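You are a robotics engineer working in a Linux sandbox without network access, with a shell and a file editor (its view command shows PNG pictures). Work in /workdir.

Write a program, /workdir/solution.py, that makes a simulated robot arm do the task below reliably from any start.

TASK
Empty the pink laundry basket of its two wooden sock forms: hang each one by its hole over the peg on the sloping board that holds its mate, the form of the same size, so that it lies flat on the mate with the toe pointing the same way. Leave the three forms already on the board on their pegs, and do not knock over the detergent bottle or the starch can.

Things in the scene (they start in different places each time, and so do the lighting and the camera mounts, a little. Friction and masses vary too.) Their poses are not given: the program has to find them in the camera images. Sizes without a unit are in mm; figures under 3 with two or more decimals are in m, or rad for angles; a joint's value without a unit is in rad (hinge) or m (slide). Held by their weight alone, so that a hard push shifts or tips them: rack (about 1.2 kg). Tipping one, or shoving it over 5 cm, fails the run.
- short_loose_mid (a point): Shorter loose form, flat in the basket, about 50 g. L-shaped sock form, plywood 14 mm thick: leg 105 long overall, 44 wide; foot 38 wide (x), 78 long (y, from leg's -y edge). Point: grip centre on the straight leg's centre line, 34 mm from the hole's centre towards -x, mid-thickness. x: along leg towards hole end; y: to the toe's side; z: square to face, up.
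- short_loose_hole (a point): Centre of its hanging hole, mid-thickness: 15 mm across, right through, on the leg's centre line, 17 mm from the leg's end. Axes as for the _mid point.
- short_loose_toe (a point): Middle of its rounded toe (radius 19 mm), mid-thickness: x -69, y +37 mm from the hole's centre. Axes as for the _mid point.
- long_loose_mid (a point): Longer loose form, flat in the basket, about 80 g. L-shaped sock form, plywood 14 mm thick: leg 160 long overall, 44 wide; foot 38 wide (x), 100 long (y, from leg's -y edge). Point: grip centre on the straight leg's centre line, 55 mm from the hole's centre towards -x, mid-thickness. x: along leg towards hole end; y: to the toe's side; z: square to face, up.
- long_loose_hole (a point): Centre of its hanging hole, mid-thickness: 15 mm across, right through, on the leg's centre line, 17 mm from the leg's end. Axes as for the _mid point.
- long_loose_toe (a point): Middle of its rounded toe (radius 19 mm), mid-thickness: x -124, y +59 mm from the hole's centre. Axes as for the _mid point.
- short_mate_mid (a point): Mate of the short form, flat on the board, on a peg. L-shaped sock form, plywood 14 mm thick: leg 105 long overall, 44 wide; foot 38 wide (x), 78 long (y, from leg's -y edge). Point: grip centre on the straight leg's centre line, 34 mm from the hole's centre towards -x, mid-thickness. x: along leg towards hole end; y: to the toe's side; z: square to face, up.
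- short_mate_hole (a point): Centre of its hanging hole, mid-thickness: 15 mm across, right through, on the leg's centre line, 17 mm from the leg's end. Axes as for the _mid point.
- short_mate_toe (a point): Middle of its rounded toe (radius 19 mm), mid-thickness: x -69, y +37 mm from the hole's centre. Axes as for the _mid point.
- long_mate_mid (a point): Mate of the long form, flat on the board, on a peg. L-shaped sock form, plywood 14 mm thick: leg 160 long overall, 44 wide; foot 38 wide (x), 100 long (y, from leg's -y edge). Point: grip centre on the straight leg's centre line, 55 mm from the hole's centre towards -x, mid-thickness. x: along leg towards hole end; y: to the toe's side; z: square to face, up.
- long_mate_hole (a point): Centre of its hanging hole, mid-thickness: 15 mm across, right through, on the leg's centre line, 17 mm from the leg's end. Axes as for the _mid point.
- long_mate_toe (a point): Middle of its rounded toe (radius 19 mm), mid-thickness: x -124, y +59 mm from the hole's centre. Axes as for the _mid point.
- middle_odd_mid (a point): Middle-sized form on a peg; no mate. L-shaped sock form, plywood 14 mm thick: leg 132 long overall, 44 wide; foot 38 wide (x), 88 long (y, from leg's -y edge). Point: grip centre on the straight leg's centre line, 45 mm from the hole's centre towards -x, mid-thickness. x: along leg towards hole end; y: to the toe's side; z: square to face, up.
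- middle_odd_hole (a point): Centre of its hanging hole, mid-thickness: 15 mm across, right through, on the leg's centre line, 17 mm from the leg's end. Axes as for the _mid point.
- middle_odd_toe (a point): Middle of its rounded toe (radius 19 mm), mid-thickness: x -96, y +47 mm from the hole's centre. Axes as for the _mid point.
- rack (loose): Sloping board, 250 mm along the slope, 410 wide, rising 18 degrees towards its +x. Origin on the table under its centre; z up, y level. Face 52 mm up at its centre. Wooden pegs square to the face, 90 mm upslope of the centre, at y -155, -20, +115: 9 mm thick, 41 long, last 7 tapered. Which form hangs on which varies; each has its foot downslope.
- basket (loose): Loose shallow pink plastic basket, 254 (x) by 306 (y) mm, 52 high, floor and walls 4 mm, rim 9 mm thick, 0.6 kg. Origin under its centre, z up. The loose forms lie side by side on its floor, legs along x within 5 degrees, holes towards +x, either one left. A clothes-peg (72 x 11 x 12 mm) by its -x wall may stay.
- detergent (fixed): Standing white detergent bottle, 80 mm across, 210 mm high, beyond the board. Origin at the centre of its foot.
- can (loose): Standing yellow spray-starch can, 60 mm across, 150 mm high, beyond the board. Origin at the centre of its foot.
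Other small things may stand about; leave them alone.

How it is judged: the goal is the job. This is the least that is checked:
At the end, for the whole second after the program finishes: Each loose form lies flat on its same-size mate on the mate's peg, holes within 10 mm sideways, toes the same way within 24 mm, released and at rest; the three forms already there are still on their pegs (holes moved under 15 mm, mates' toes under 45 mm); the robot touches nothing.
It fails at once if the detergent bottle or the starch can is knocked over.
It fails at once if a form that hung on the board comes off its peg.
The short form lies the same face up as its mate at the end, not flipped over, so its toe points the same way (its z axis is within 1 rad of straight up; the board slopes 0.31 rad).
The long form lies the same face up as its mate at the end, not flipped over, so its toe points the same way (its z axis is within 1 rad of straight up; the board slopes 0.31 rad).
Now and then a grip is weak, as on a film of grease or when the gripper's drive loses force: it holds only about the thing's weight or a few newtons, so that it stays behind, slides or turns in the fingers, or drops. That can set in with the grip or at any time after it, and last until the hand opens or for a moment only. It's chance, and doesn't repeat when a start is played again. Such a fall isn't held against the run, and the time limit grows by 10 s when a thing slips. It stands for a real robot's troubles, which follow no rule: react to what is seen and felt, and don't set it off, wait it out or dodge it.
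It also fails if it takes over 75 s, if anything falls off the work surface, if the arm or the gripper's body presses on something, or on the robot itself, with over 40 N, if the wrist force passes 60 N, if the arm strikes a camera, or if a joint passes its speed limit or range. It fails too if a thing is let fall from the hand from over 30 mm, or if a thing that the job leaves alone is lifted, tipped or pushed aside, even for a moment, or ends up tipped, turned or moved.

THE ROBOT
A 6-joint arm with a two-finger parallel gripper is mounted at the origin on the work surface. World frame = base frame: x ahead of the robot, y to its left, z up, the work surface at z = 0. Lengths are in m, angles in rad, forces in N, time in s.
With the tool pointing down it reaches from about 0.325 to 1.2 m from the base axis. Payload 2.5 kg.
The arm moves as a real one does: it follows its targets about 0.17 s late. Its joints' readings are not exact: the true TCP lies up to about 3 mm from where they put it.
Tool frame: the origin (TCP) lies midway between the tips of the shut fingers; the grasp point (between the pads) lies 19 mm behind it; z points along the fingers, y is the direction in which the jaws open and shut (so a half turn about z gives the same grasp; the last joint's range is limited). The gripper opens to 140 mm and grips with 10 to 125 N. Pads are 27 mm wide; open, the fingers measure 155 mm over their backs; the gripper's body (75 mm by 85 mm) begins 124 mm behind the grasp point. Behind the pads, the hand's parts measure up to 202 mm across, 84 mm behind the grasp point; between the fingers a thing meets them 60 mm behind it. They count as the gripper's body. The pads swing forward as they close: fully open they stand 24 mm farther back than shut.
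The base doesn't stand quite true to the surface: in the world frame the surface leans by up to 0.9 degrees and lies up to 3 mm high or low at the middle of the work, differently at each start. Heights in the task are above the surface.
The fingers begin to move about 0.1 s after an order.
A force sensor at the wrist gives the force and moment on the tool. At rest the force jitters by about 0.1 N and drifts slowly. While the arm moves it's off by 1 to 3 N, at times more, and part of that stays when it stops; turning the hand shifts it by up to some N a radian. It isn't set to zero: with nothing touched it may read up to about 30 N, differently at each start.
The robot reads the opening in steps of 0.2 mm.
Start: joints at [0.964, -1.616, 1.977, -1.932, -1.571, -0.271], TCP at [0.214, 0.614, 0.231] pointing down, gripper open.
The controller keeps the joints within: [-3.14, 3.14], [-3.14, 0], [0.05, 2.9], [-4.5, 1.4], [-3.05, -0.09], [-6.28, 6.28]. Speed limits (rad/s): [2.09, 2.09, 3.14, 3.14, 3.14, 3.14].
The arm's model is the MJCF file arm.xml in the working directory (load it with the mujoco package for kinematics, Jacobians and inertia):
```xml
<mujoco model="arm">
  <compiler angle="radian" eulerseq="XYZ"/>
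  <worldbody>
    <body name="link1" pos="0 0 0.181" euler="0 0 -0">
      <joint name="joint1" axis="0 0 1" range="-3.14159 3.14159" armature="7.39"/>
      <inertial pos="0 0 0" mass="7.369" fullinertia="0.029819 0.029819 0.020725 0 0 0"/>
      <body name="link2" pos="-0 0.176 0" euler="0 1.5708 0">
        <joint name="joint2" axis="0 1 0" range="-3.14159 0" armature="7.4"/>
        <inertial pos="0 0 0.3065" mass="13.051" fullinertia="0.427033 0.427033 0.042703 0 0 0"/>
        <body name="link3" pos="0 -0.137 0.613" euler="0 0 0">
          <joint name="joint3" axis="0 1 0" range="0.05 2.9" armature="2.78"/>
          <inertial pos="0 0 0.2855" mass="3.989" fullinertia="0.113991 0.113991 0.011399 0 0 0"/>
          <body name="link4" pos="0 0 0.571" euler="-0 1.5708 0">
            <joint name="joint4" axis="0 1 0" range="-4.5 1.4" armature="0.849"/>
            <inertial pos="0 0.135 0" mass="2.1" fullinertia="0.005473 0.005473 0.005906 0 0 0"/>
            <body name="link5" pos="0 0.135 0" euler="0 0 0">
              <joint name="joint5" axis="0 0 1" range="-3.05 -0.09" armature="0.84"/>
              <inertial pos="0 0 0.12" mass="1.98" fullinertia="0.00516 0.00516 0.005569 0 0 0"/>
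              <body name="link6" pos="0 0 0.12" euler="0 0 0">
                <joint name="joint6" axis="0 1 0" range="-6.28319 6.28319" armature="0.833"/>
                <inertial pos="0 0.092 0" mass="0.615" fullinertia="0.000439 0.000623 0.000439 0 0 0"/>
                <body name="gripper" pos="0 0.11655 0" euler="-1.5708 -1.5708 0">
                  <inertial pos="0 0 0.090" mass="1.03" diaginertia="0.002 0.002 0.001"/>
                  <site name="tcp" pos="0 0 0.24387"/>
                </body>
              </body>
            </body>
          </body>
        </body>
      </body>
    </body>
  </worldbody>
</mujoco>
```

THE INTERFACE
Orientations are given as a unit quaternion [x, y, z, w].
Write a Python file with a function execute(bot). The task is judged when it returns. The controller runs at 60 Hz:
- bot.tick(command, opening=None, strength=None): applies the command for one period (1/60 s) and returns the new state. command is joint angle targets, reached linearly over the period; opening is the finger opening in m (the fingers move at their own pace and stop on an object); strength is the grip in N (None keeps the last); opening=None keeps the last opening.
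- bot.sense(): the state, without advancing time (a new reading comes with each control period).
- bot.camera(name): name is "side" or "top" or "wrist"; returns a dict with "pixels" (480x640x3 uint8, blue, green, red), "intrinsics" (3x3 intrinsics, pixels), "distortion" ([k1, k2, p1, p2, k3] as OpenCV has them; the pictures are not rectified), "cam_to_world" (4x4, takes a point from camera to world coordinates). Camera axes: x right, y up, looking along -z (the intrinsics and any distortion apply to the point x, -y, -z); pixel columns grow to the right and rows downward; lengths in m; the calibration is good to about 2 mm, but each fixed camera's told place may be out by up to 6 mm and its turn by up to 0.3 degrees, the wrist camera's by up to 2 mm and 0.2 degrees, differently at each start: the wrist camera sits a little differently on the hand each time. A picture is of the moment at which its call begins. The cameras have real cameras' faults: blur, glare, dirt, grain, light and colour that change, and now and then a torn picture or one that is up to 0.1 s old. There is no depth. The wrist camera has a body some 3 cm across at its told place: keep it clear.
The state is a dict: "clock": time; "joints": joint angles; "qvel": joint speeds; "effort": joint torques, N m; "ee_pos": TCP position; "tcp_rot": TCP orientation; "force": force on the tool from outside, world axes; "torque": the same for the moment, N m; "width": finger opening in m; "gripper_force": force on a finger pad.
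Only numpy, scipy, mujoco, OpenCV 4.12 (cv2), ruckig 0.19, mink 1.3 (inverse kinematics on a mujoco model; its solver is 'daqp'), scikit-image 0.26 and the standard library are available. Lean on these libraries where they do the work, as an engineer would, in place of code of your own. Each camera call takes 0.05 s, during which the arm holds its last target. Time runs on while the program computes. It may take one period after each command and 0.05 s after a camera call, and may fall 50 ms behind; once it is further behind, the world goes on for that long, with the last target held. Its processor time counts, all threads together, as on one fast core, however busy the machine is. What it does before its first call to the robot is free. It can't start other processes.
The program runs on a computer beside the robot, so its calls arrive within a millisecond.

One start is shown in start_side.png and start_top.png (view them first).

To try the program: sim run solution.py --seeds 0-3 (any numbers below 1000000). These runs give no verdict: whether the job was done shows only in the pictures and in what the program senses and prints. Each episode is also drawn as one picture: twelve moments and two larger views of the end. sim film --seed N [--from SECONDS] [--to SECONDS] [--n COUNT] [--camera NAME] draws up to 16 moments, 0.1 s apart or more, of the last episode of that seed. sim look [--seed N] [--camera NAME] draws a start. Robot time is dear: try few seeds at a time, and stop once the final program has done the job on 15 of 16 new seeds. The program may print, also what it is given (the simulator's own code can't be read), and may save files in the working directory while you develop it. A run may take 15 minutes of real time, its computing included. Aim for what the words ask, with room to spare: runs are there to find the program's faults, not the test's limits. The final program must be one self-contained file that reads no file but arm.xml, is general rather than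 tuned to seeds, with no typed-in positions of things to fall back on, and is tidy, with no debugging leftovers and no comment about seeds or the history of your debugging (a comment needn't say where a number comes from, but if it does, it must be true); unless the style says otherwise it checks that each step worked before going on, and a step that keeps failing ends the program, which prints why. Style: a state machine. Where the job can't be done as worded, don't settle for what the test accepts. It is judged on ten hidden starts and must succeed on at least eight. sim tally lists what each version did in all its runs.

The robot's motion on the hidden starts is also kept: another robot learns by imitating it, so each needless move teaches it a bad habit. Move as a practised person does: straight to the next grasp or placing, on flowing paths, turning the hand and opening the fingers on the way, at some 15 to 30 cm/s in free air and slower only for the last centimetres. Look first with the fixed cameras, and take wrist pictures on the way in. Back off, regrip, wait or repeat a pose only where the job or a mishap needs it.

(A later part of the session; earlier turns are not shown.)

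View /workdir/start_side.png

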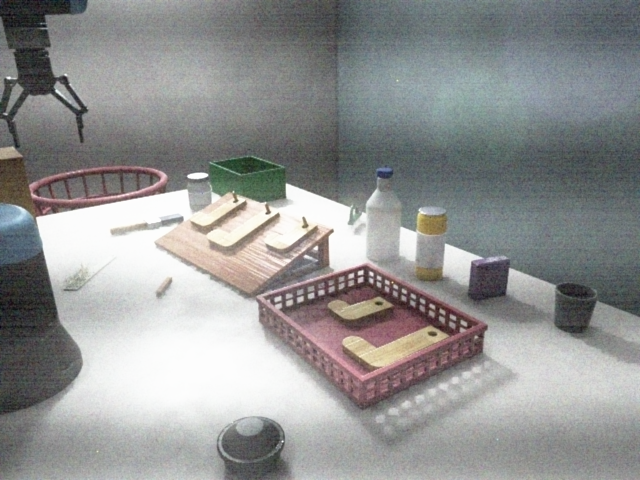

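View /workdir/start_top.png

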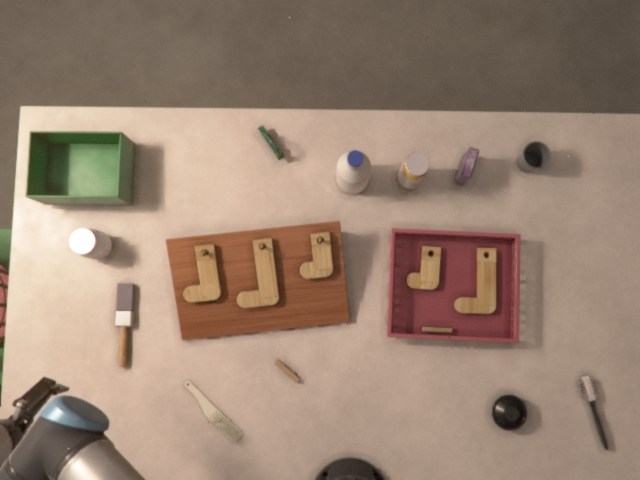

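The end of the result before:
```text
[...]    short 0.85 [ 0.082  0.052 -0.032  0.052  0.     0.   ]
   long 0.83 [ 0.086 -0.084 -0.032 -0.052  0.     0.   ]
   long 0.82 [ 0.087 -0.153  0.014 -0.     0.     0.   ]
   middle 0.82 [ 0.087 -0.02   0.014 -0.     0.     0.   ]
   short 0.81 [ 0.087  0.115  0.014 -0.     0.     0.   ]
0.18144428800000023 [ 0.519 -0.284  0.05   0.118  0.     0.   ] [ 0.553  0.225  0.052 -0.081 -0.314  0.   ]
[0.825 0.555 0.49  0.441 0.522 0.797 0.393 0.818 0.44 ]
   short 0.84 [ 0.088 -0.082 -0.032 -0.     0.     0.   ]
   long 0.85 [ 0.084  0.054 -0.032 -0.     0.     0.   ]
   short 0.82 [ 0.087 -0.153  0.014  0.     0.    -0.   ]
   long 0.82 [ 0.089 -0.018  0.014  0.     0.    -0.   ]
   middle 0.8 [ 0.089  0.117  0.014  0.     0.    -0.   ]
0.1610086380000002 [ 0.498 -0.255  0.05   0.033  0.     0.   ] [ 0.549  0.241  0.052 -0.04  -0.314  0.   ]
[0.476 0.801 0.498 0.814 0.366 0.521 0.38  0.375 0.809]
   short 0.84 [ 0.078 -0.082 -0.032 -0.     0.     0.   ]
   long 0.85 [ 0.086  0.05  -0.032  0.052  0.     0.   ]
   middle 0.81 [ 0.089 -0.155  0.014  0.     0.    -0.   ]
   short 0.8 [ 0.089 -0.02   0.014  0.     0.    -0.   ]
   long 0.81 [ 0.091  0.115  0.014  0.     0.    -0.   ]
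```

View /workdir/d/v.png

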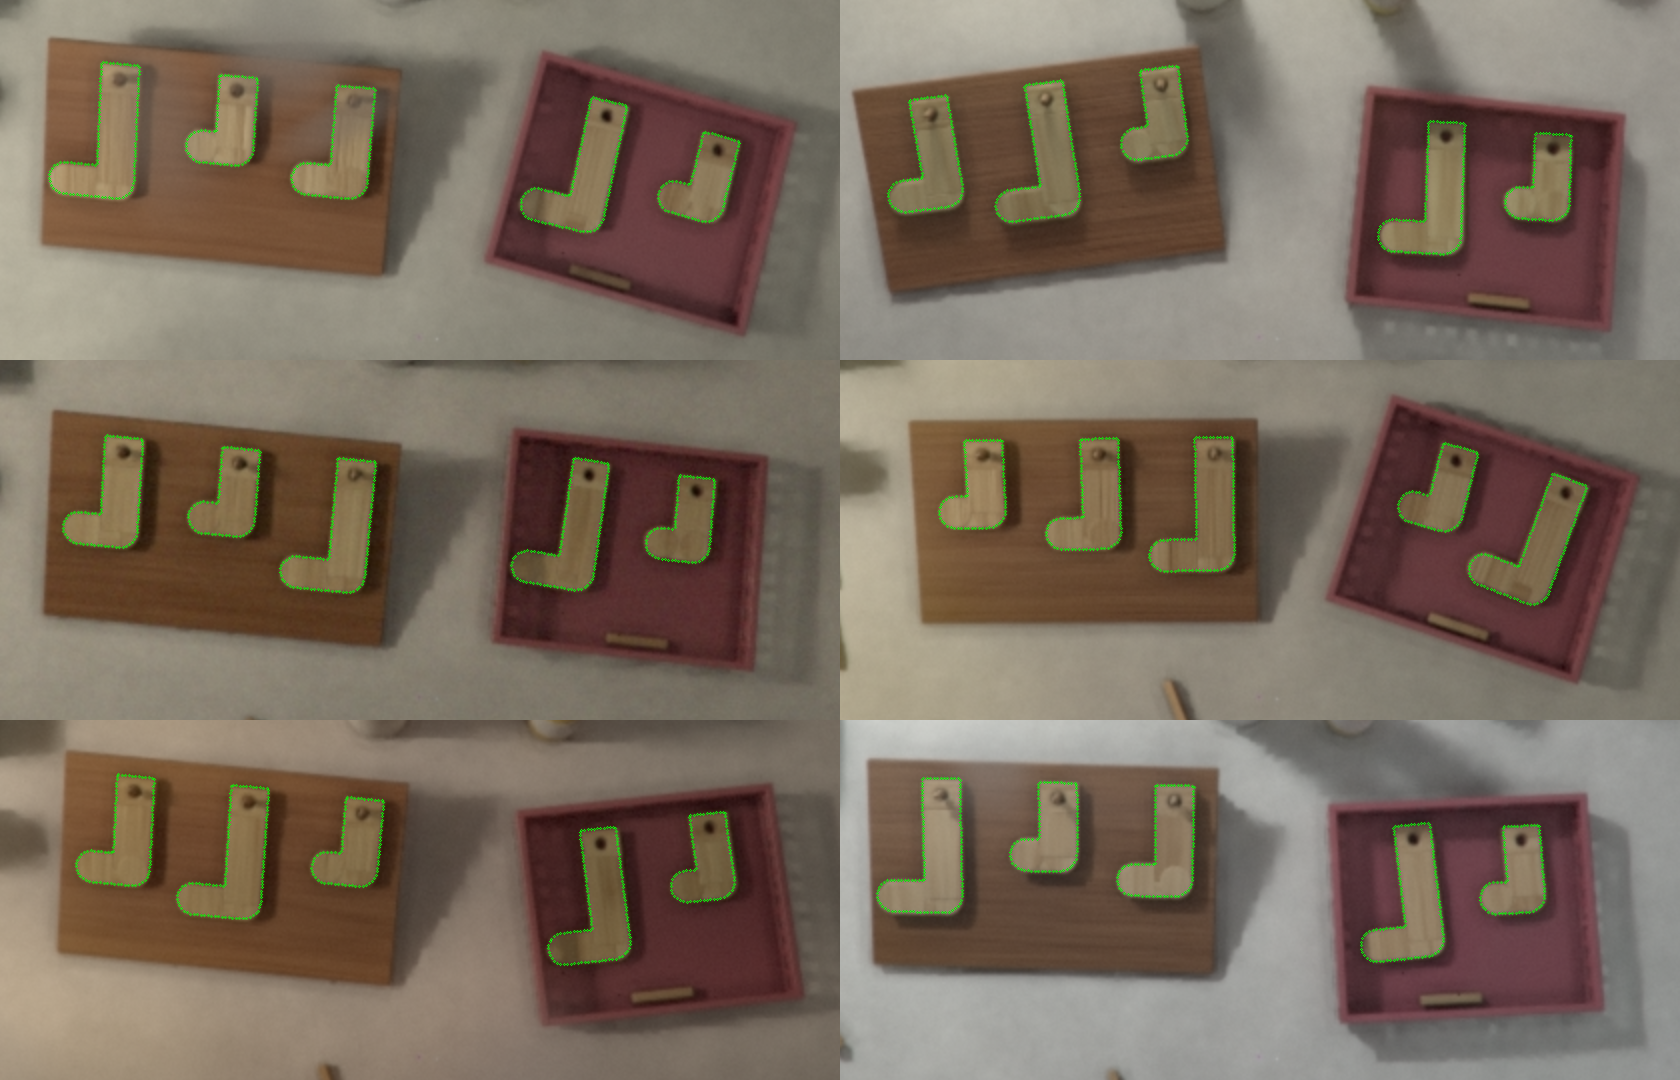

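```bash
cd /workdir; cp lib0.py probe1.py; cat >> probe1.py <<'E'
import pickle
def execute(bot):
    a=Arm(bot); shots=[]
    def shot(tag,cam='wrist'):
        c=bot.camera(cam); shots.append((tag,cam,c,bot.sense())); return View(c)
    v=shot('start','top'); key=int(abs(v.T[0,3])*1e4)
    b,r,l,m,S=survey(v)
    k='short' if key%2 else 'long'; gx={'short':-.031,'long':-.07}[k]
    T=l[k][1]; a.opening=.075; a.strength=40
    a.move(T@pose((gx,0,.065))); a.wait(.3); v=shot('hover')
    s,T=search(v,k,T,(.02,.02),np.radians(np.arange(-4,5,1)),.001); print(k,s,coords(inv(l[k][1])@T))
    a.move(T@pose((gx,0,-.010)),.12); a.wait(.3); shot('down'); a.opening=0; a.wait(1); shot('grip'); print(a.state['width'],a.state['gripper_force'])
    a.move(T@pose((gx,0,.13))); a.wait(.3); shot('lift')
    M=m[k][1]
    a.move(M@pose((gx-.035,0,.055))); a.wait(.3); shot('h1'); shot('h1','top'); shot('h1','side')
    a.move(M@pose((gx-.03,0,.04))); a.wait(.3); shot('h2')
    a.move(M@pose((gx+.003,0,.042))); a.wait(.3); shot('h3');shot('h3','side')
    pickle.dump(dict(k=k,gx=gx,shots=shots,log=a.log,T=T,M=M,r=r,m=m,l=l,b=b),open(f'd/p1_{key}.pkl','wb')); print(key)
E
sim run probe1.py --seeds 0-3; ls d pics
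python -c "
import pickle,cv2,glob,numpy as np
for j,f in enumerate(sorted(glob.glob('d/p1_*'))):
    d=pickle.load(open(f,'rb')); S={t:c['pixels'] for t,n,c,s in d['shots'] if n=='wrist'}
    globals().setdefault('R',[]).append(np.hstack([S[t] for t in('hover','grip','h2')]))
cv2.imwrite('d/v.png',np.vstack(R))"
```

View /workdir/d/v.png

```text
seed 0: ran (14.57 s, 0.1 s of it while the program computed)
  peaks (forces smoothed over 0.04 s; joint_speed as a share of its limit): {'wrist_N': 8.1, 'joint_speed': 0.36}
  printed:
    short 0.83123755 [-0.004      -0.003       0.          0.01745329  0.          0.        ]
    0.041516 40.84921717643738
    4311
seed 1: ran (13.7 s, 0.1 s of it while the program computed)
  peaks (forces smoothed over 0.04 s; joint_speed as a share of its limit): {'wrist_N': 9.43, 'joint_speed': 0.35}
  printed:
    long 0.79311085 [ 4.0000000e-03 -1.0000000e-02  0.0000000e+00  6.9388939e-18
      0.0000000e+00  0.0000000e+00]
    0.041729999999999996 40.770902037620544
    4318
seed 2: ran (14.52 s, 0.08 s of it while the program computed)
  peaks (forces smoothed over 0.04 s; joint_speed as a share of its limit): {'wrist_N': 8.49, 'joint_speed': 0.34}
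  printed:
    short 0.85454434 [-0.006      -0.004       0.         -0.03490659  0.          0.        ]
    0.0428 18.73895287513733
    4207
seed 3: ran (13.86 s, 0.11 s of it while the program computed)
  peaks (forces smoothed over 0.04 s; joint_speed as a share of its limit): {'wrist_N': 8.91, 'joint_speed': 0.36}
  printed:
    long 0.83702177 [-1.11022302e-16  2.00000000e-03  0.00000000e+00 -3.49065850e-02
      0.00000000e+00  0.00000000e+00]
    0.041302 39.44014012813568
    4154
seed 0 drawn, picture: /workdir/pics/film_10_0.png
seed 1 drawn, picture: /workdir/pics/film_10_1.png
seed 2 drawn, picture: /workdir/pics/film_10_2.png
seed 3 drawn, picture: /workdir/pics/film_10_3.png
4 run
d:
p1_4154.pkl
p1_4207.pkl
p1_4311.pkl
p1_4318.pkl
s0.pkl
s1.pkl
s2.pkl
s3.pkl
s4.pkl
s5.pkl
side.png
top.png
v.png
wrist.png

pics:
film_10_0.png
film_10_1.png
film_10_2.png
film_10_3.png
```

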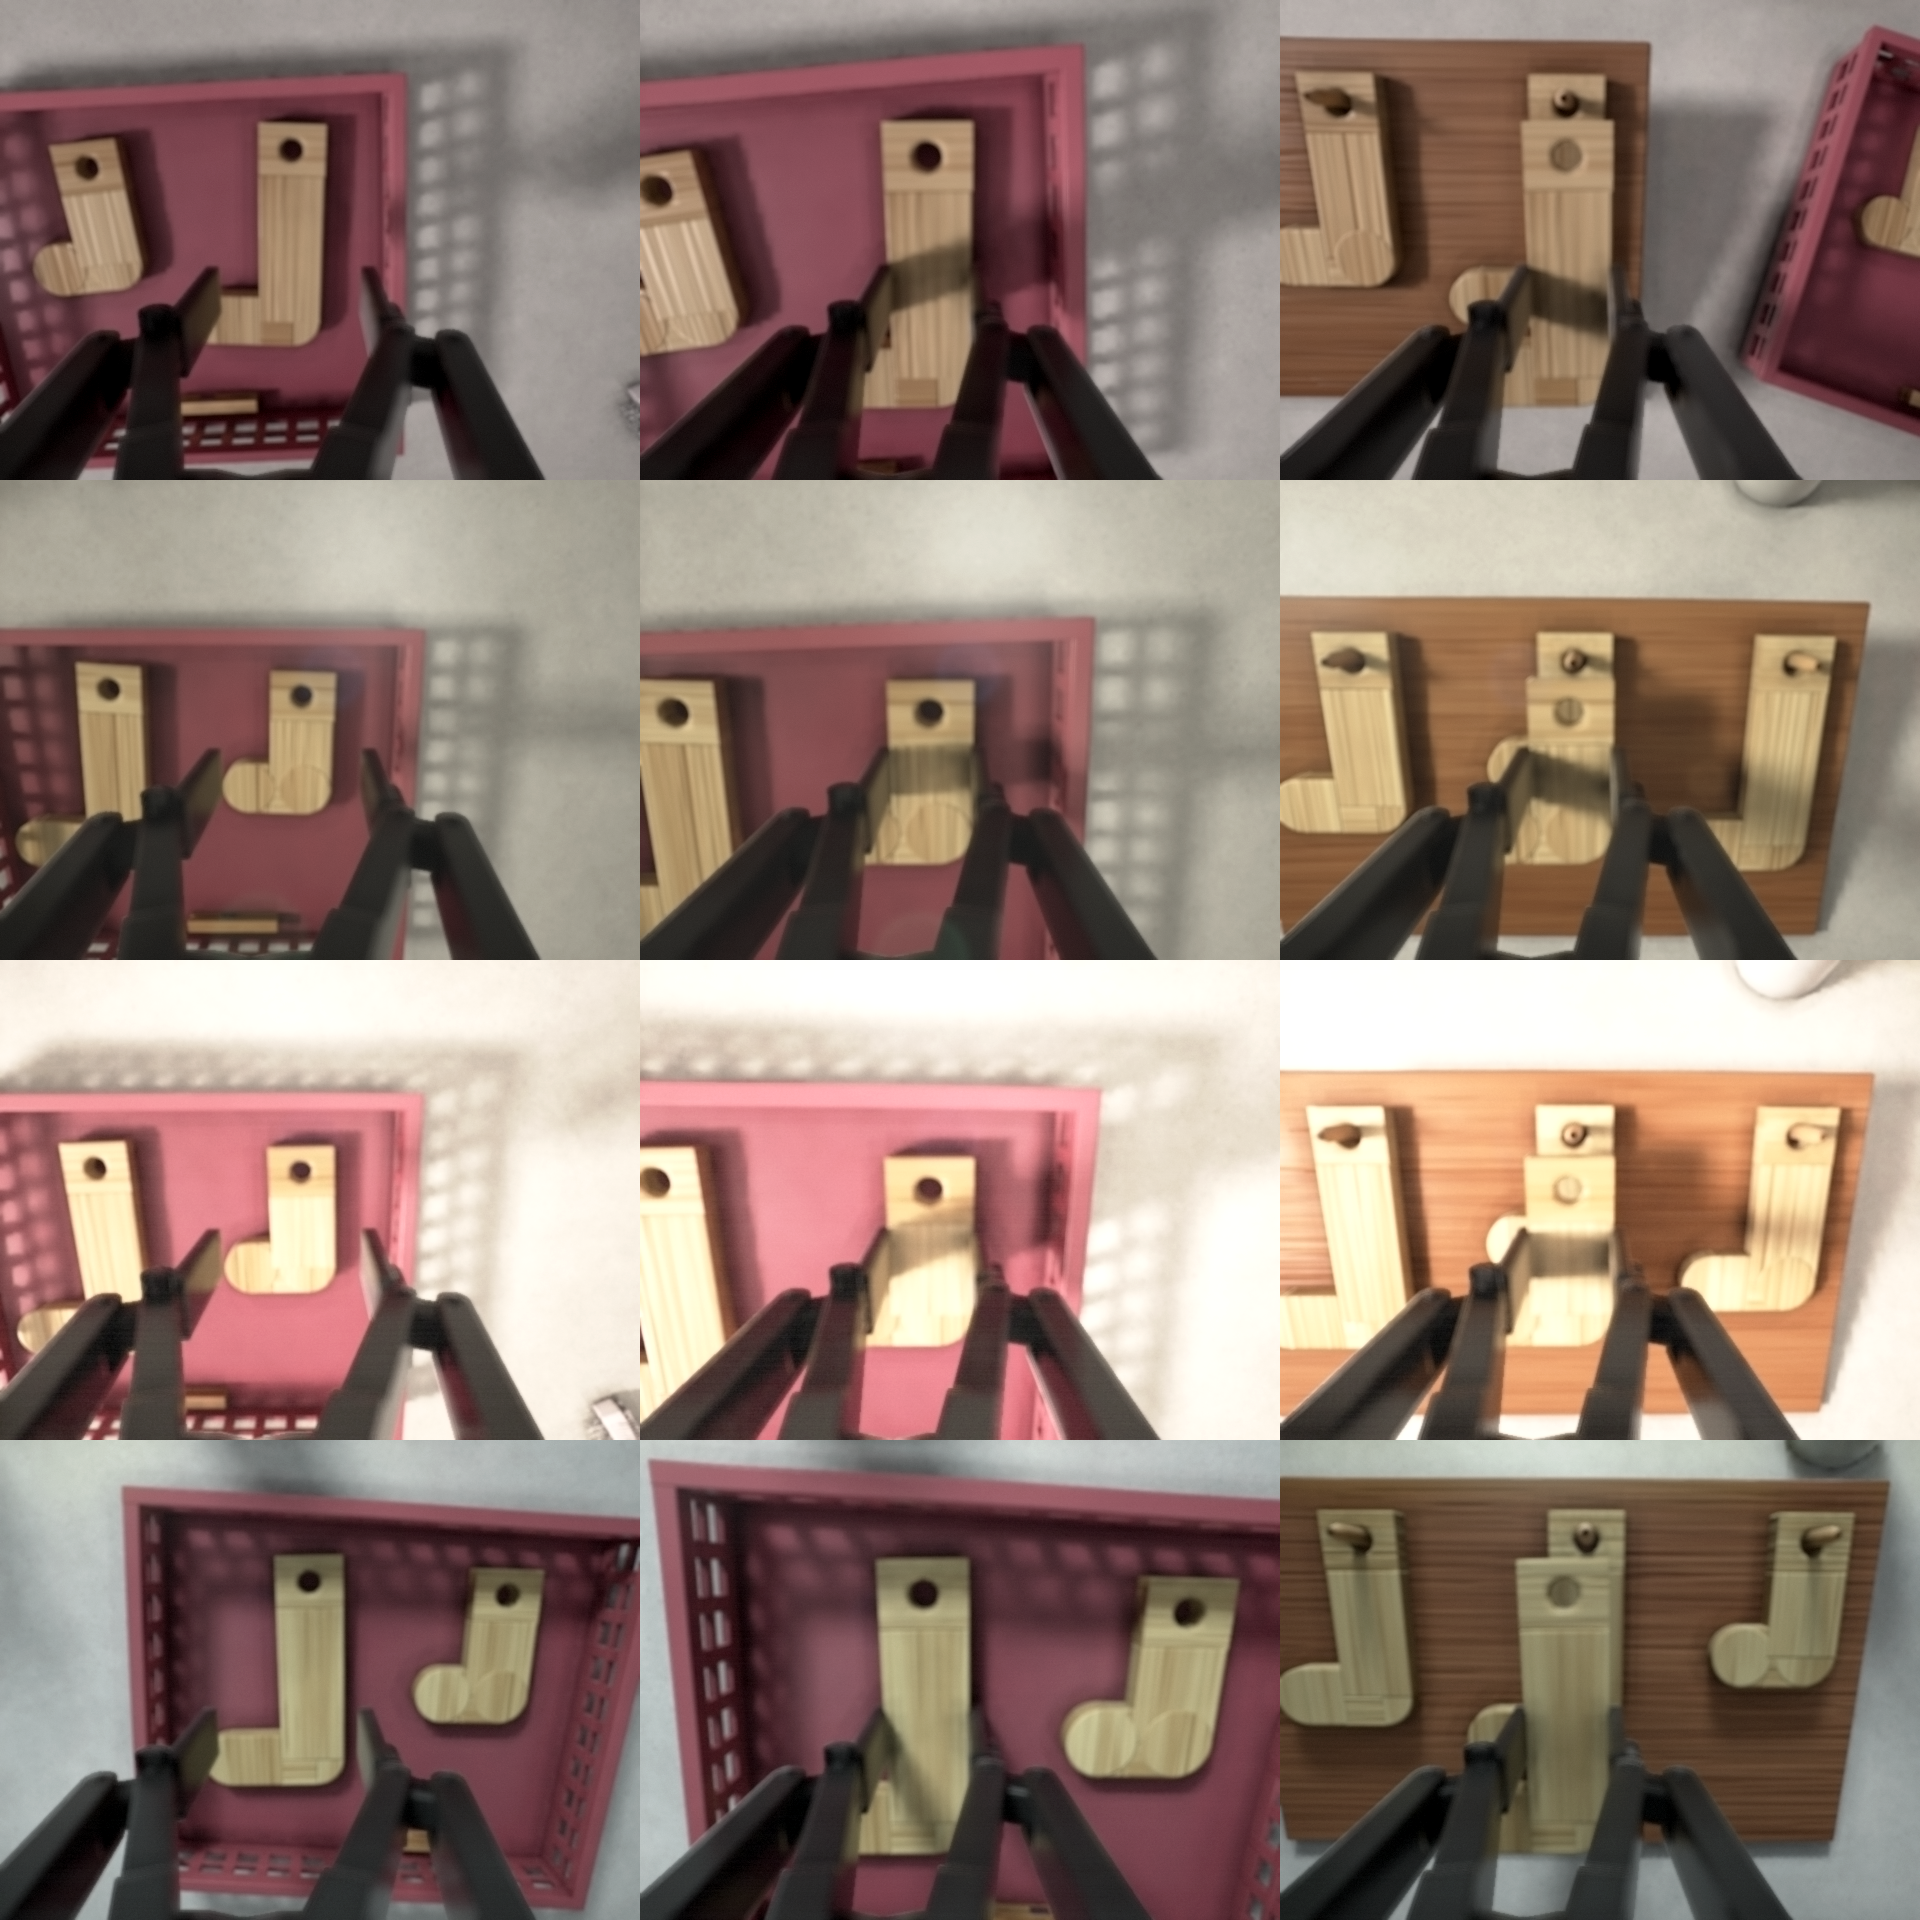

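```bash
cd /workdir; python -c "import matplotlib" ; cat > t1.py <<'E'
import pickle,glob,numpy as np
np.set_printoptions(precision=1,suppress=True,linewidth=200)
for f in ['d/p1_4207.pkl','d/p1_4318.pkl']:
    d=pickle.load(open(f,'rb')); print(f,[(t,round(s['clock'],2)) for t,n,c,s in d['shots']])
    f0=d['log'][0][1]['force']
    for c,s in d['log'][:50:10]+d['log'][200:520:6]+d['log'][520::30]: print(f"{s['clock']:.2f}",c[:3]*1e3,(s['ee_pos']-c[:3])*1e3,s['force']-f0,round(s['width']*1e3,1),round(s['gripper_force'],1))
E
python t1.py
```

View /workdir/pics/film_10_2.png

```text
d/p1_4207.pkl [('start', 0.05), ('hover', 4.72), ('down', 6.02), ('grip', 7.07), ('lift', 8.43), ('h1', 11.3), ('h1', 11.35), ('h1', 11.4), ('h2', 12.22), ('h3', 13.17), ('h3', 13.22)]
0.15 [214.2 613.7 231.2] [0. 0. 0.] [0. 0. 0.] 140.0 0.0
0.32 [215.9 608.9 230.5] [-1.5  4.4  0.7] [-0.2  0.4 -0.6] 121.8 0.0
0.48 [224.2 585.7 226.9] [-7.1 20.1  3.1] [-0.1  1.5 -0.2] 80.2 0.0
0.65 [238.6 545.4 220.8] [-12.6  36.    5.7] [-1.3  2.1  0.3] 74.9 0.0
0.82 [254.1 501.9 214.1] [-14.   40.9   6.5] [0.2 0.2 2.1] 74.9 0.0
3.48 [ 502.9 -194.   107.8] [-14.4  42.3   6.8] [-1.   0.3  0.1] 74.9 0.0
3.58 [ 512.2 -220.1  103.8] [-14.4  42.2   6.8] [ 0.  -0.1  0.3] 74.9 0.0
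3.68 [ 521.6 -246.2   99.8] [-14.5  42.2   6.8] [-1.1 -2.3  1.1] 74.9 0.0
3.78 [ 530.9 -272.3   95.8] [-14.5  42.2   6.8] [-2.   0.8  0.8] 74.9 0.0
3.88 [ 540.2 -298.4   91.8] [-14.5  42.1   6.8] [-1.3  0.9  1.1] 74.9 0.0
3.98 [ 548.9 -322.6   88.1] [-13.9  40.3   6.6] [ 0.9  1.1 -0.3] 74.9 0.0
4.08 [ 555.4 -340.9   85.3] [-11.6  33.8   5.5] [ 0.5 -2.3 -0.7] 74.9 0.0
4.18 [ 559.3 -351.8   83.6] [-8.1 23.6  3.9] [-2.4 -0.7  0.2] 74.9 0.0
4.28 [ 560.7 -355.7   83.1] [-4.4 12.6  2.1] [ 0.5 -0.7 -0. ] 74.9 0.0
4.38 [ 560.8 -356.    83. ] [-1.7  4.8  0.8] [-1.  -1.2 -0.3] 74.9 0.0
4.48 [ 560.8 -356.    83. ] [-0.6  1.6  0.2] [-0.9 -0.3  0.3] 74.9 0.0
4.58 [ 560.8 -356.    83. ] [-0.2  0.5  0. ] [-0.6 -0.3  0.2] 74.9 0.0
4.73 [ 560.8 -356.    83. ] [-0.   0.1  0. ] [-0.4 -0.3  0.3] 74.9 0.0
4.83 [ 560.7 -356.    81.7] [0.1 0.1 1.3] [-0.3 -0.2  0.2] 74.9 0.0
4.93 [ 560.2 -356.3   74.9] [0.7 0.1 7.2] [-0.7 -0.3  0.5] 74.9 0.0
5.03 [ 559.2 -356.6   63.7] [ 1.4  0.2 14.2] [-1.1 -0.2  0. ] 74.9 0.0
5.13 [ 558.2 -357.    51.7] [ 1.7  0.3 17.6] [-0.9 -1.  -0.1] 74.9 0.0
5.23 [ 557.2 -357.3   39.8] [ 1.7  0.5 18.7] [-0.3 -0.1 -0.5] 74.9 0.0
5.33 [ 556.2 -357.7   27.8] [ 1.7  0.5 19. ] [-0.6 -0.1 -0.7] 74.9 0.0
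5.43 [ 555.3 -358.1   16.4] [ 1.6  0.5 18.5] [-0.9  0.2  0.2] 74.9 0.0
5.53 [ 554.7 -358.3    9.5] [ 1.2  0.4 14. ] [-1.6 -0.1 -0.2] 74.9 0.0
5.63 [ 554.6 -358.3    8. ] [0.5 0.3 6.6] [-0.9 -0.1 -0.7] 74.9 0.0
5.73 [ 554.6 -358.3    8. ] [0.  0.2 2.2] [-0.3 -0.7 -0.3] 74.9 0.0
5.83 [ 554.6 -358.3    8. ] [-0.   0.1  0.6] [-0.5 -0.3  0.1] 74.9 0.0
5.93 [ 554.6 -358.3    8. ] [-0.   0.   0.2] [-0.7 -0.5 -0. ] 74.9 0.0
6.08 [ 554.6 -358.3    8. ] [0. 0. 0.] [-0.7 -0.5 -0. ] 74.9 0.0
6.18 [ 554.6 -358.3    8. ] [-0.  0. -0.] [-0.7 -0.3 -0. ] 61.0 0.0
6.28 [ 554.6 -358.3    8. ] [ 0.3 -0.3  0.4] [ 0.9 -1.3  1.3] 41.3 39.5
6.38 [ 554.6 -358.3    8. ] [ 0.3 -0.3  0.4] [-0.6 -0.5  4.5] 41.3 39.8
6.48 [ 554.6 -358.3    8. ] [ 0.2 -0.3  0.3] [-0.2 -1.   2.6] 41.3 40.3
6.58 [ 554.6 -358.3    8. ] [ 0.1 -0.1  0.1] [-0.5 -0.5  0.2] 42.6 20.4
6.68 [ 554.6 -358.3    8. ] [ 0.1 -0.1  0.1] [-0.6 -0.6  0.8] 42.8 18.8
6.78 [ 554.6 -358.3    8. ] [ 0.1 -0.1  0.1] [-0.6 -0.8  0.9] 42.8 18.7
6.88 [ 554.6 -358.3    8. ] [ 0.1 -0.1  0.1] [-0.5 -0.6  0.8] 42.8 18.7
6.98 [ 554.6 -358.3    8. ] [ 0.1 -0.1  0.1] [-0.5 -0.6  1. ] 42.8 18.7
7.13 [ 554.6 -358.3    8.2] [ 0.1 -0.1 -0.1] [-0.6 -0.7  0.9] 42.8 18.7
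7.23 [ 554.6 -358.3   11.9] [-0.   0.  -3.6] [-0.7 -0.5 -0.7] 42.8 18.6
7.33 [ 554.6 -358.3   22.8] [ -0.2   0.2 -12.3] [-0.9 -0.2 -1.7] 42.8 18.6
7.43 [ 554.6 -358.3   41.7] [ -0.2   0.3 -23.9] [-0.7 -1.1 -1.4] 42.8 18.6
7.53 [ 554.6 -358.3   67.2] [ -0.2   0.2 -34.9] [-0.2 -0.5 -1.4] 42.8 18.6
7.63 [ 554.6 -358.3   94.6] [ -0.    0.  -41.2] [ 0.  -0.8 -1.2] 42.8 18.6
7.73 [ 554.6 -358.3  119. ] [  0.2  -0.3 -40.4] [-1.2 -0.7 -1.7] 42.8 18.6
7.83 [ 554.6 -358.3  136.2] [  0.4  -0.5 -32.6] [-1.6 -2.7 -0.1] 42.8 18.6
7.93 [ 554.6 -358.3  145.5] [  0.5  -0.5 -21.3] [-1.5 -0.8  0.3] 42.8 18.6
8.03 [ 554.6 -358.3  147.9] [  0.4  -0.4 -10.2] [-1.  -0.1  1.1] 42.8 18.6
8.13 [ 554.6 -358.3  148. ] [ 0.3 -0.3 -3.4] [-0.6 -0.3  0.5] 42.8 18.6
8.23 [ 554.6 -358.3  148. ] [ 0.1 -0.1 -1. ] [-0.6 -0.3 -0.2] 42.8 18.6
8.33 [ 554.6 -358.3  148. ] [ 0.  -0.  -0.3] [-0.7 -0.4 -0.7] 42.8 18.6
8.48 [ 554.6 -358.2  148. ] [-0.  -0.1 -0.1] [-0.5 -0.4 -0.7] 42.8 18.6
8.58 [ 554.5 -355.5  147.9] [ 0.2 -2.6  0.1] [-0.4 -0.6 -0.9] 42.8 18.6
8.68 [ 554.  -345.9  147.5] [  0.5 -10.4   0.4] [-0.2 -1.1 -0.6] 42.8 18.6
8.78 [ 553.2 -328.4  146.7] [  1.  -21.6   0.9] [-0.5 -2.  -0.6] 42.8 18.6
8.88 [ 552.  -303.7  145.7] [  1.7 -33.    1.4] [-0.8 -1.8 -0.5] 42.8 18.6
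8.98 [ 550.6 -275.9  144.5] [  2.2 -40.5   1.8] [-1.2 -1.8 -0.2] 42.8 18.6
9.02 [ 550.2 -266.6  144.1] [  2.3 -41.9   1.9] [-1.7 -1.2 -0.5] 42.8 18.6
9.52 [ 543.5 -126.9  138.1] [  2.7 -44.7   2.1] [-1.1 -1.8 -1.6] 42.8 18.6
10.02 [536.8  12.8 132.1] [  2.8 -44.7   1.9] [-1.5  0.7  1.2] 42.8 18.6
10.52 [530.1 151.9 126.1] [  2.8 -44.3   1.8] [ 0.2  0.4 -1. ] 42.8 18.6
11.02 [527.9 198.8 124.1] [ 0.1 -2.8  0. ] [-1.   0.2 -0.5] 42.8 18.6
11.67 [533.9 198.3 115.9] [-4.6  0.4  6.2] [-1.  -0.1 -0.4] 42.8 18.6
12.17 [537.3 198.1 111.4] [-0.1  0.   0. ] [-0.6 -0.1 -0.8] 42.8 18.6
12.72 [567.2 195.6 123.2] [-10.6   0.9  -4.2] [ 0.2 -0.7  0.2] 42.8 18.6
d/p1_4318.pkl [('start', 0.05), ('hover', 4.22), ('down', 5.52), ('grip', 6.57), ('lift', 7.93), ('h1', 10.48), ('h1', 10.53), ('h1', 10.58), ('h2', 11.4), ('h3', 12.35), ('h3', 12.4)]
0.17 [214.2 613.7 231.2] [-0.  0.  0.] [0. 0. 0.] 140.0 0.0
0.33 [215.8 608.9 230.4] [-1.4  4.4  0.8] [-0.2  0.  -0.2] 121.8 0.0
0.50 [223.7 585.7 226.2] [-6.7 20.2  3.6] [-0.4  2.   0.6] 80.2 0.0
0.67 [237.3 545.2 219.1] [-11.8  36.1   6.5] [-1.2  1.  -1. ] 74.9 0.0
0.83 [252.  501.6 211.4] [-13.2  41.    7.5] [-1.5 -0.1  0.2] 74.9 0.0
3.50 [ 486.4 -193.8   88.5] [-12.8  40.    7.4] [-2.8 -0.2 -0.3] 74.9 0.0
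3.60 [ 492.3 -211.3   85.4] [-10.5  32.9   6.1] [-1.8 -1.  -1.9] 74.9 0.0
3.70 [ 495.7 -221.4   83.6] [-7.2 22.5  4.2] [-1.8 -1.6 -1.2] 74.9 0.0
3.80 [ 496.8 -224.6   83. ] [-3.7 11.6  2.2] [-0.7 -1.4 -0. ] 74.9 0.0
3.90 [ 496.9 -224.9   83. ] [-1.4  4.3  0.8] [-2.3 -0.6 -0.3] 74.9 0.0
4.00 [ 496.9 -224.9   83. ] [-0.5  1.4  0.2] [-2.  -0.2 -0.2] 74.9 0.0
4.10 [ 496.9 -224.9   83. ] [-0.1  0.4  0.1] [-2.1  0.  -0.2] 74.9 0.0
4.25 [ 496.9 -224.9   83. ] [-0.   0.1  0.1] [-2.  -0.1 -0.1] 74.9 0.0
4.35 [ 497.  -225.1   81. ] [-0.1  0.3  1.9] [-2.1  0.2  0.4] 74.9 0.0
4.45 [ 497.3 -226.2   73.3] [-0.3  1.1  8.4] [-2.2  0.   1. ] 74.9 0.0
4.55 [ 497.8 -227.8   61.8] [-0.4  1.9 14.9] [-1.   0.   1.4] 74.9 0.0
4.65 [ 498.3 -229.4   49.9] [-0.6  2.3 17.7] [-1.  -0.8  0.8] 74.9 0.0
4.75 [ 498.8 -231.    38.1] [-0.6  2.4 18.7] [-1.5  0.1  0.6] 74.9 0.0
4.85 [ 499.3 -232.6   26.2] [-0.7  2.5 18.9] [-1.3  0.2  0.4] 74.9 0.0
4.95 [ 499.8 -234.2   15.2] [-0.7  2.4 18.2] [-2.7 -0.8 -0.1] 74.9 0.0
5.05 [ 500.1 -235.     9. ] [-0.5  1.7 13.1] [-2.8 -0.3 -0.4] 74.9 0.0
5.15 [ 500.1 -235.1    8. ] [-0.3  0.9  5.9] [-1.8 -0.5 -0.3] 74.9 0.0
5.25 [ 500.1 -235.1    8. ] [-0.2  0.4  1.9] [-2.   0.2 -1. ] 74.9 0.0
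5.35 [ 500.1 -235.1    8. ] [-0.1  0.1  0.6] [-2.  -0.2 -0. ] 74.9 0.0
5.45 [ 500.1 -235.1    8. ] [-0.   0.1  0.2] [-1.9 -0.1  0. ] 74.9 0.0
5.60 [ 500.1 -235.1    8. ] [-0.  0.  0.] [-2.   0.   0.1] 74.9 0.0
5.70 [ 500.1 -235.1    8. ] [-0.  0.  0.] [-1.9 -0.1 -0. ] 56.9 0.0
5.80 [ 500.1 -235.1    8. ] [ 0.4 -0.3  0.4] [-1.9 -0.   2.6] 41.7 40.5
5.90 [ 500.1 -235.1    8. ] [ 0.3 -0.3  0.3] [-1.9  0.1  5.5] 41.7 40.8
6.00 [ 500.1 -235.1    8. ] [ 0.3 -0.3  0.4] [-2.1 -0.1  5.5] 41.7 40.8
6.10 [ 500.1 -235.1    8. ] [ 0.3 -0.3  0.4] [-2.   0.1  5.6] 41.7 40.8
6.20 [ 500.1 -235.1    8. ] [ 0.3 -0.3  0.4] [-1.9  0.2  5.6] 41.7 40.8
6.30 [ 500.1 -235.1    8. ] [ 0.3 -0.3  0.4] [-1.9 -0.   5.4] 41.7 40.8
6.40 [ 500.1 -235.1    8. ] [ 0.3 -0.3  0.4] [-2.  -0.   5.5] 41.7 40.8
6.50 [ 500.1 -235.1    8. ] [ 0.3 -0.3  0.4] [-2.   0.   5.5] 41.7 40.8
6.65 [ 500.1 -235.1    8.5] [ 0.3 -0.3 -0.1] [-1.9 -0.   5. ] 41.7 40.8
6.75 [ 500.1 -235.1   13.1] [ 0.  -0.1 -4.6] [-1.8 -0.  -1.1] 41.7 40.3
6.85 [ 500.1 -235.1   25.4] [ -0.2   0.2 -14.1] [-2.   0.3 -2.3] 41.7 40.3
6.95 [ 500.1 -235.1   45.6] [ -0.3   0.2 -25.8] [-3.2  0.3 -1.9] 41.7 40.3
7.05 [ 500.1 -235.1   71.8] [ -0.2   0.1 -36.4] [-1.2  0.1 -2.5] 41.7 40.3
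7.15 [ 500.1 -235.1   99. ] [  0.1  -0.1 -41.6] [-2.5  2.1 -1.2] 41.7 40.3
7.25 [ 500.1 -235.1  122.4] [  0.4  -0.3 -39.6] [-1.8 -0.5 -1.1] 41.7 40.3
7.35 [ 500.1 -235.1  138.3] [  0.5  -0.5 -31. ] [-3.6 -0.7  0.6] 41.7 40.3
7.45 [ 500.1 -235.1  146.2] [  0.5  -0.5 -19.4] [-1.3 -0.   1.7] 41.7 40.3
7.55 [ 500.1 -235.1  148. ] [ 0.4 -0.4 -8.7] [-2.4 -0.7  0.4] 41.7 40.3
7.65 [ 500.1 -235.1  148. ] [ 0.3 -0.2 -2.9] [-2.1 -0.5 -0.1] 41.7 40.3
7.75 [ 500.1 -235.1  148. ] [ 0.1 -0.1 -0.9] [-2.  -0.5 -0.2] 41.7 40.3
7.85 [ 500.1 -235.1  148. ] [-0.  -0.  -0.3] [-2.   0.1 -0.7] 41.7 40.3
8.00 [ 500.1 -234.9  148. ] [-0.  -0.2 -0.1] [-1.9  0.  -0.6] 41.7 40.3
8.10 [ 500.1 -231.3  147.7] [ 0.  -3.5  0.2] [-2.  -0.4 -0.6] 41.7 40.3
8.20 [ 500.1 -220.4  146.9] [  0.1 -12.1   0.8] [-1.6 -0.2 -1.2] 41.7 40.3
8.30 [ 500.  -201.5  145.5] [  0.1 -23.5   1.7] [-2.6 -0.4  0.2] 41.7 40.3
8.40 [ 499.9 -176.   143.6] [  0.3 -34.6   2.6] [-1.  -1.6  0.1] 41.7 40.3
8.50 [ 499.8 -148.1  141.6] [  0.5 -41.2   3.1] [-1.6 -0.9 -1.4] 41.7 40.3
8.60 [ 499.7 -120.2  139.5] [  0.6 -43.6   3.3] [-2.8  1.2 -1.9] 41.7 40.3
8.70 [499.6 -92.3 137.4] [  0.7 -44.3   3.4] [-1.7 -0.4 -1.9] 41.7 40.3
8.80 [499.5 -64.3 135.4] [  0.7 -44.6   3.4] [-1.4 -1.  -1.1] 41.7 40.3
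8.90 [499.4 -36.4 133.3] [  0.8 -44.7   3.3] [-2.9 -1.  -2.7] 41.7 40.3
9.00 [499.3  -8.5 131.2] [  0.8 -44.7   3.3] [-2.3 -0.9 -1.8] 41.7 40.3
9.03 [499.3   0.8 130.5] [  0.8 -44.7   3.3] [-2.1 -1.  -1.7] 41.7 40.3
9.53 [498.9 140.4 120.2] [  0.9 -44.9   3.2] [-2.9  0.1 -1.3] 41.7 40.3
10.03 [498.5 233.5 113.3] [  0.2 -15.3   1. ] [-1.8  0.5 -1.4] 41.7 40.3
10.68 [499.  234.1 112.6] [-0.5 -0.1  0.6] [-2.1 -0.4 -1. ] 41.7 40.3
11.18 [507.9 235.1 100.6] [-0.7 -0.1  0.7] [-2.  -0.2 -1.1] 41.7 40.3
11.73 [526.8 237.1 108. ] [-13.2  -1.4  -5.4] [-2.5 -0.9 -1.3] 41.7 40.3
12.23 [538.5 238.4 112.7] [-0.4 -0.1 -0.2] [-2.1 -0.1 -1.1] 41.7 40.3
Traceback (most recent call last):
  File "<string>", line 1, in <module>
    import matplotlib
ModuleNotFoundError: No module named 'matplotlib'
```

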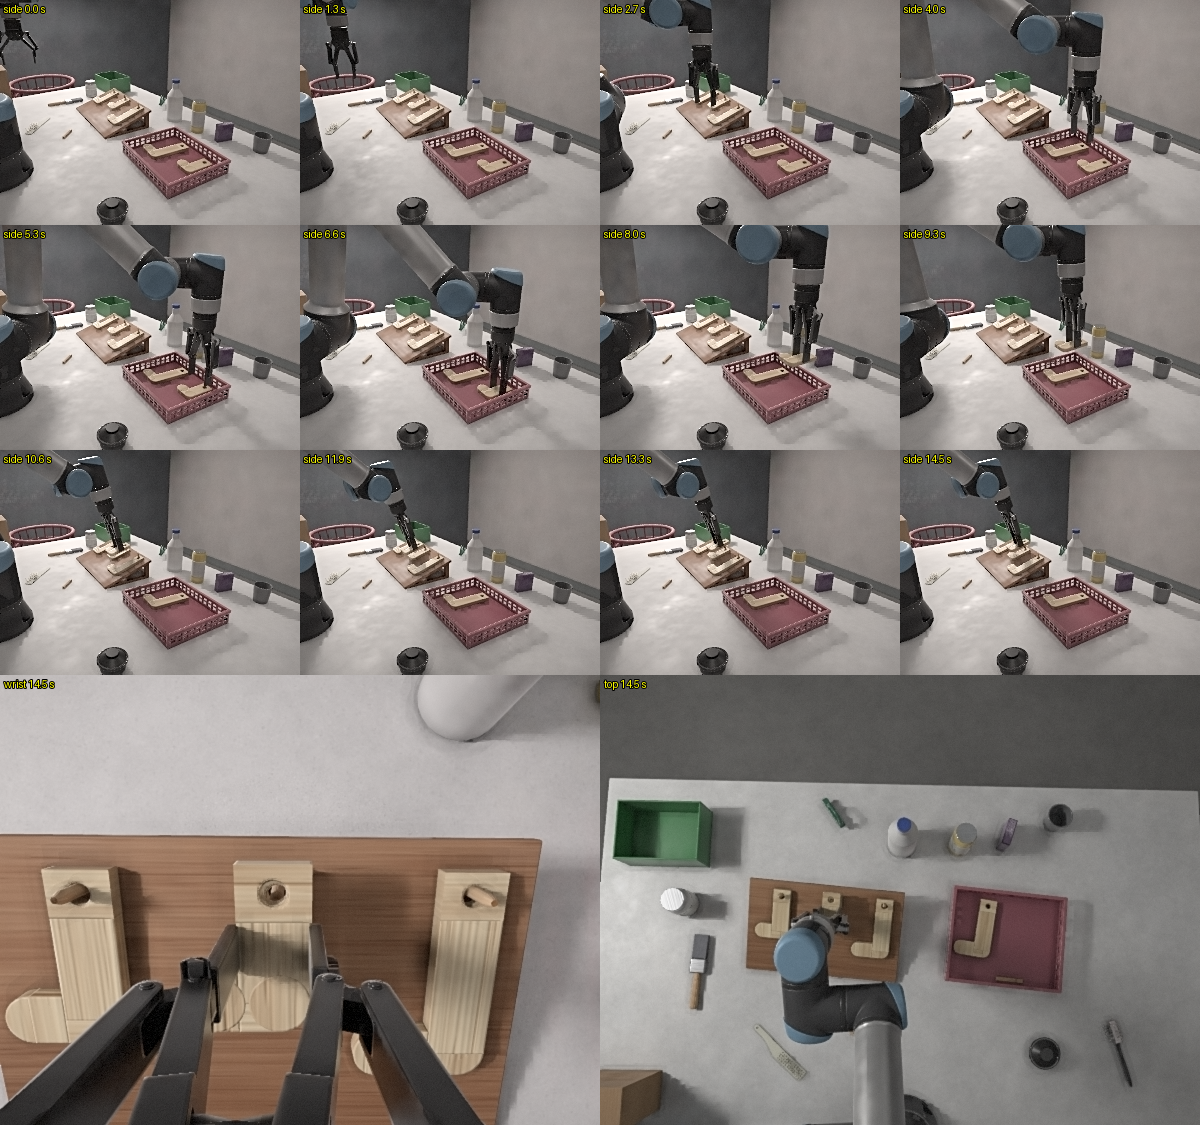

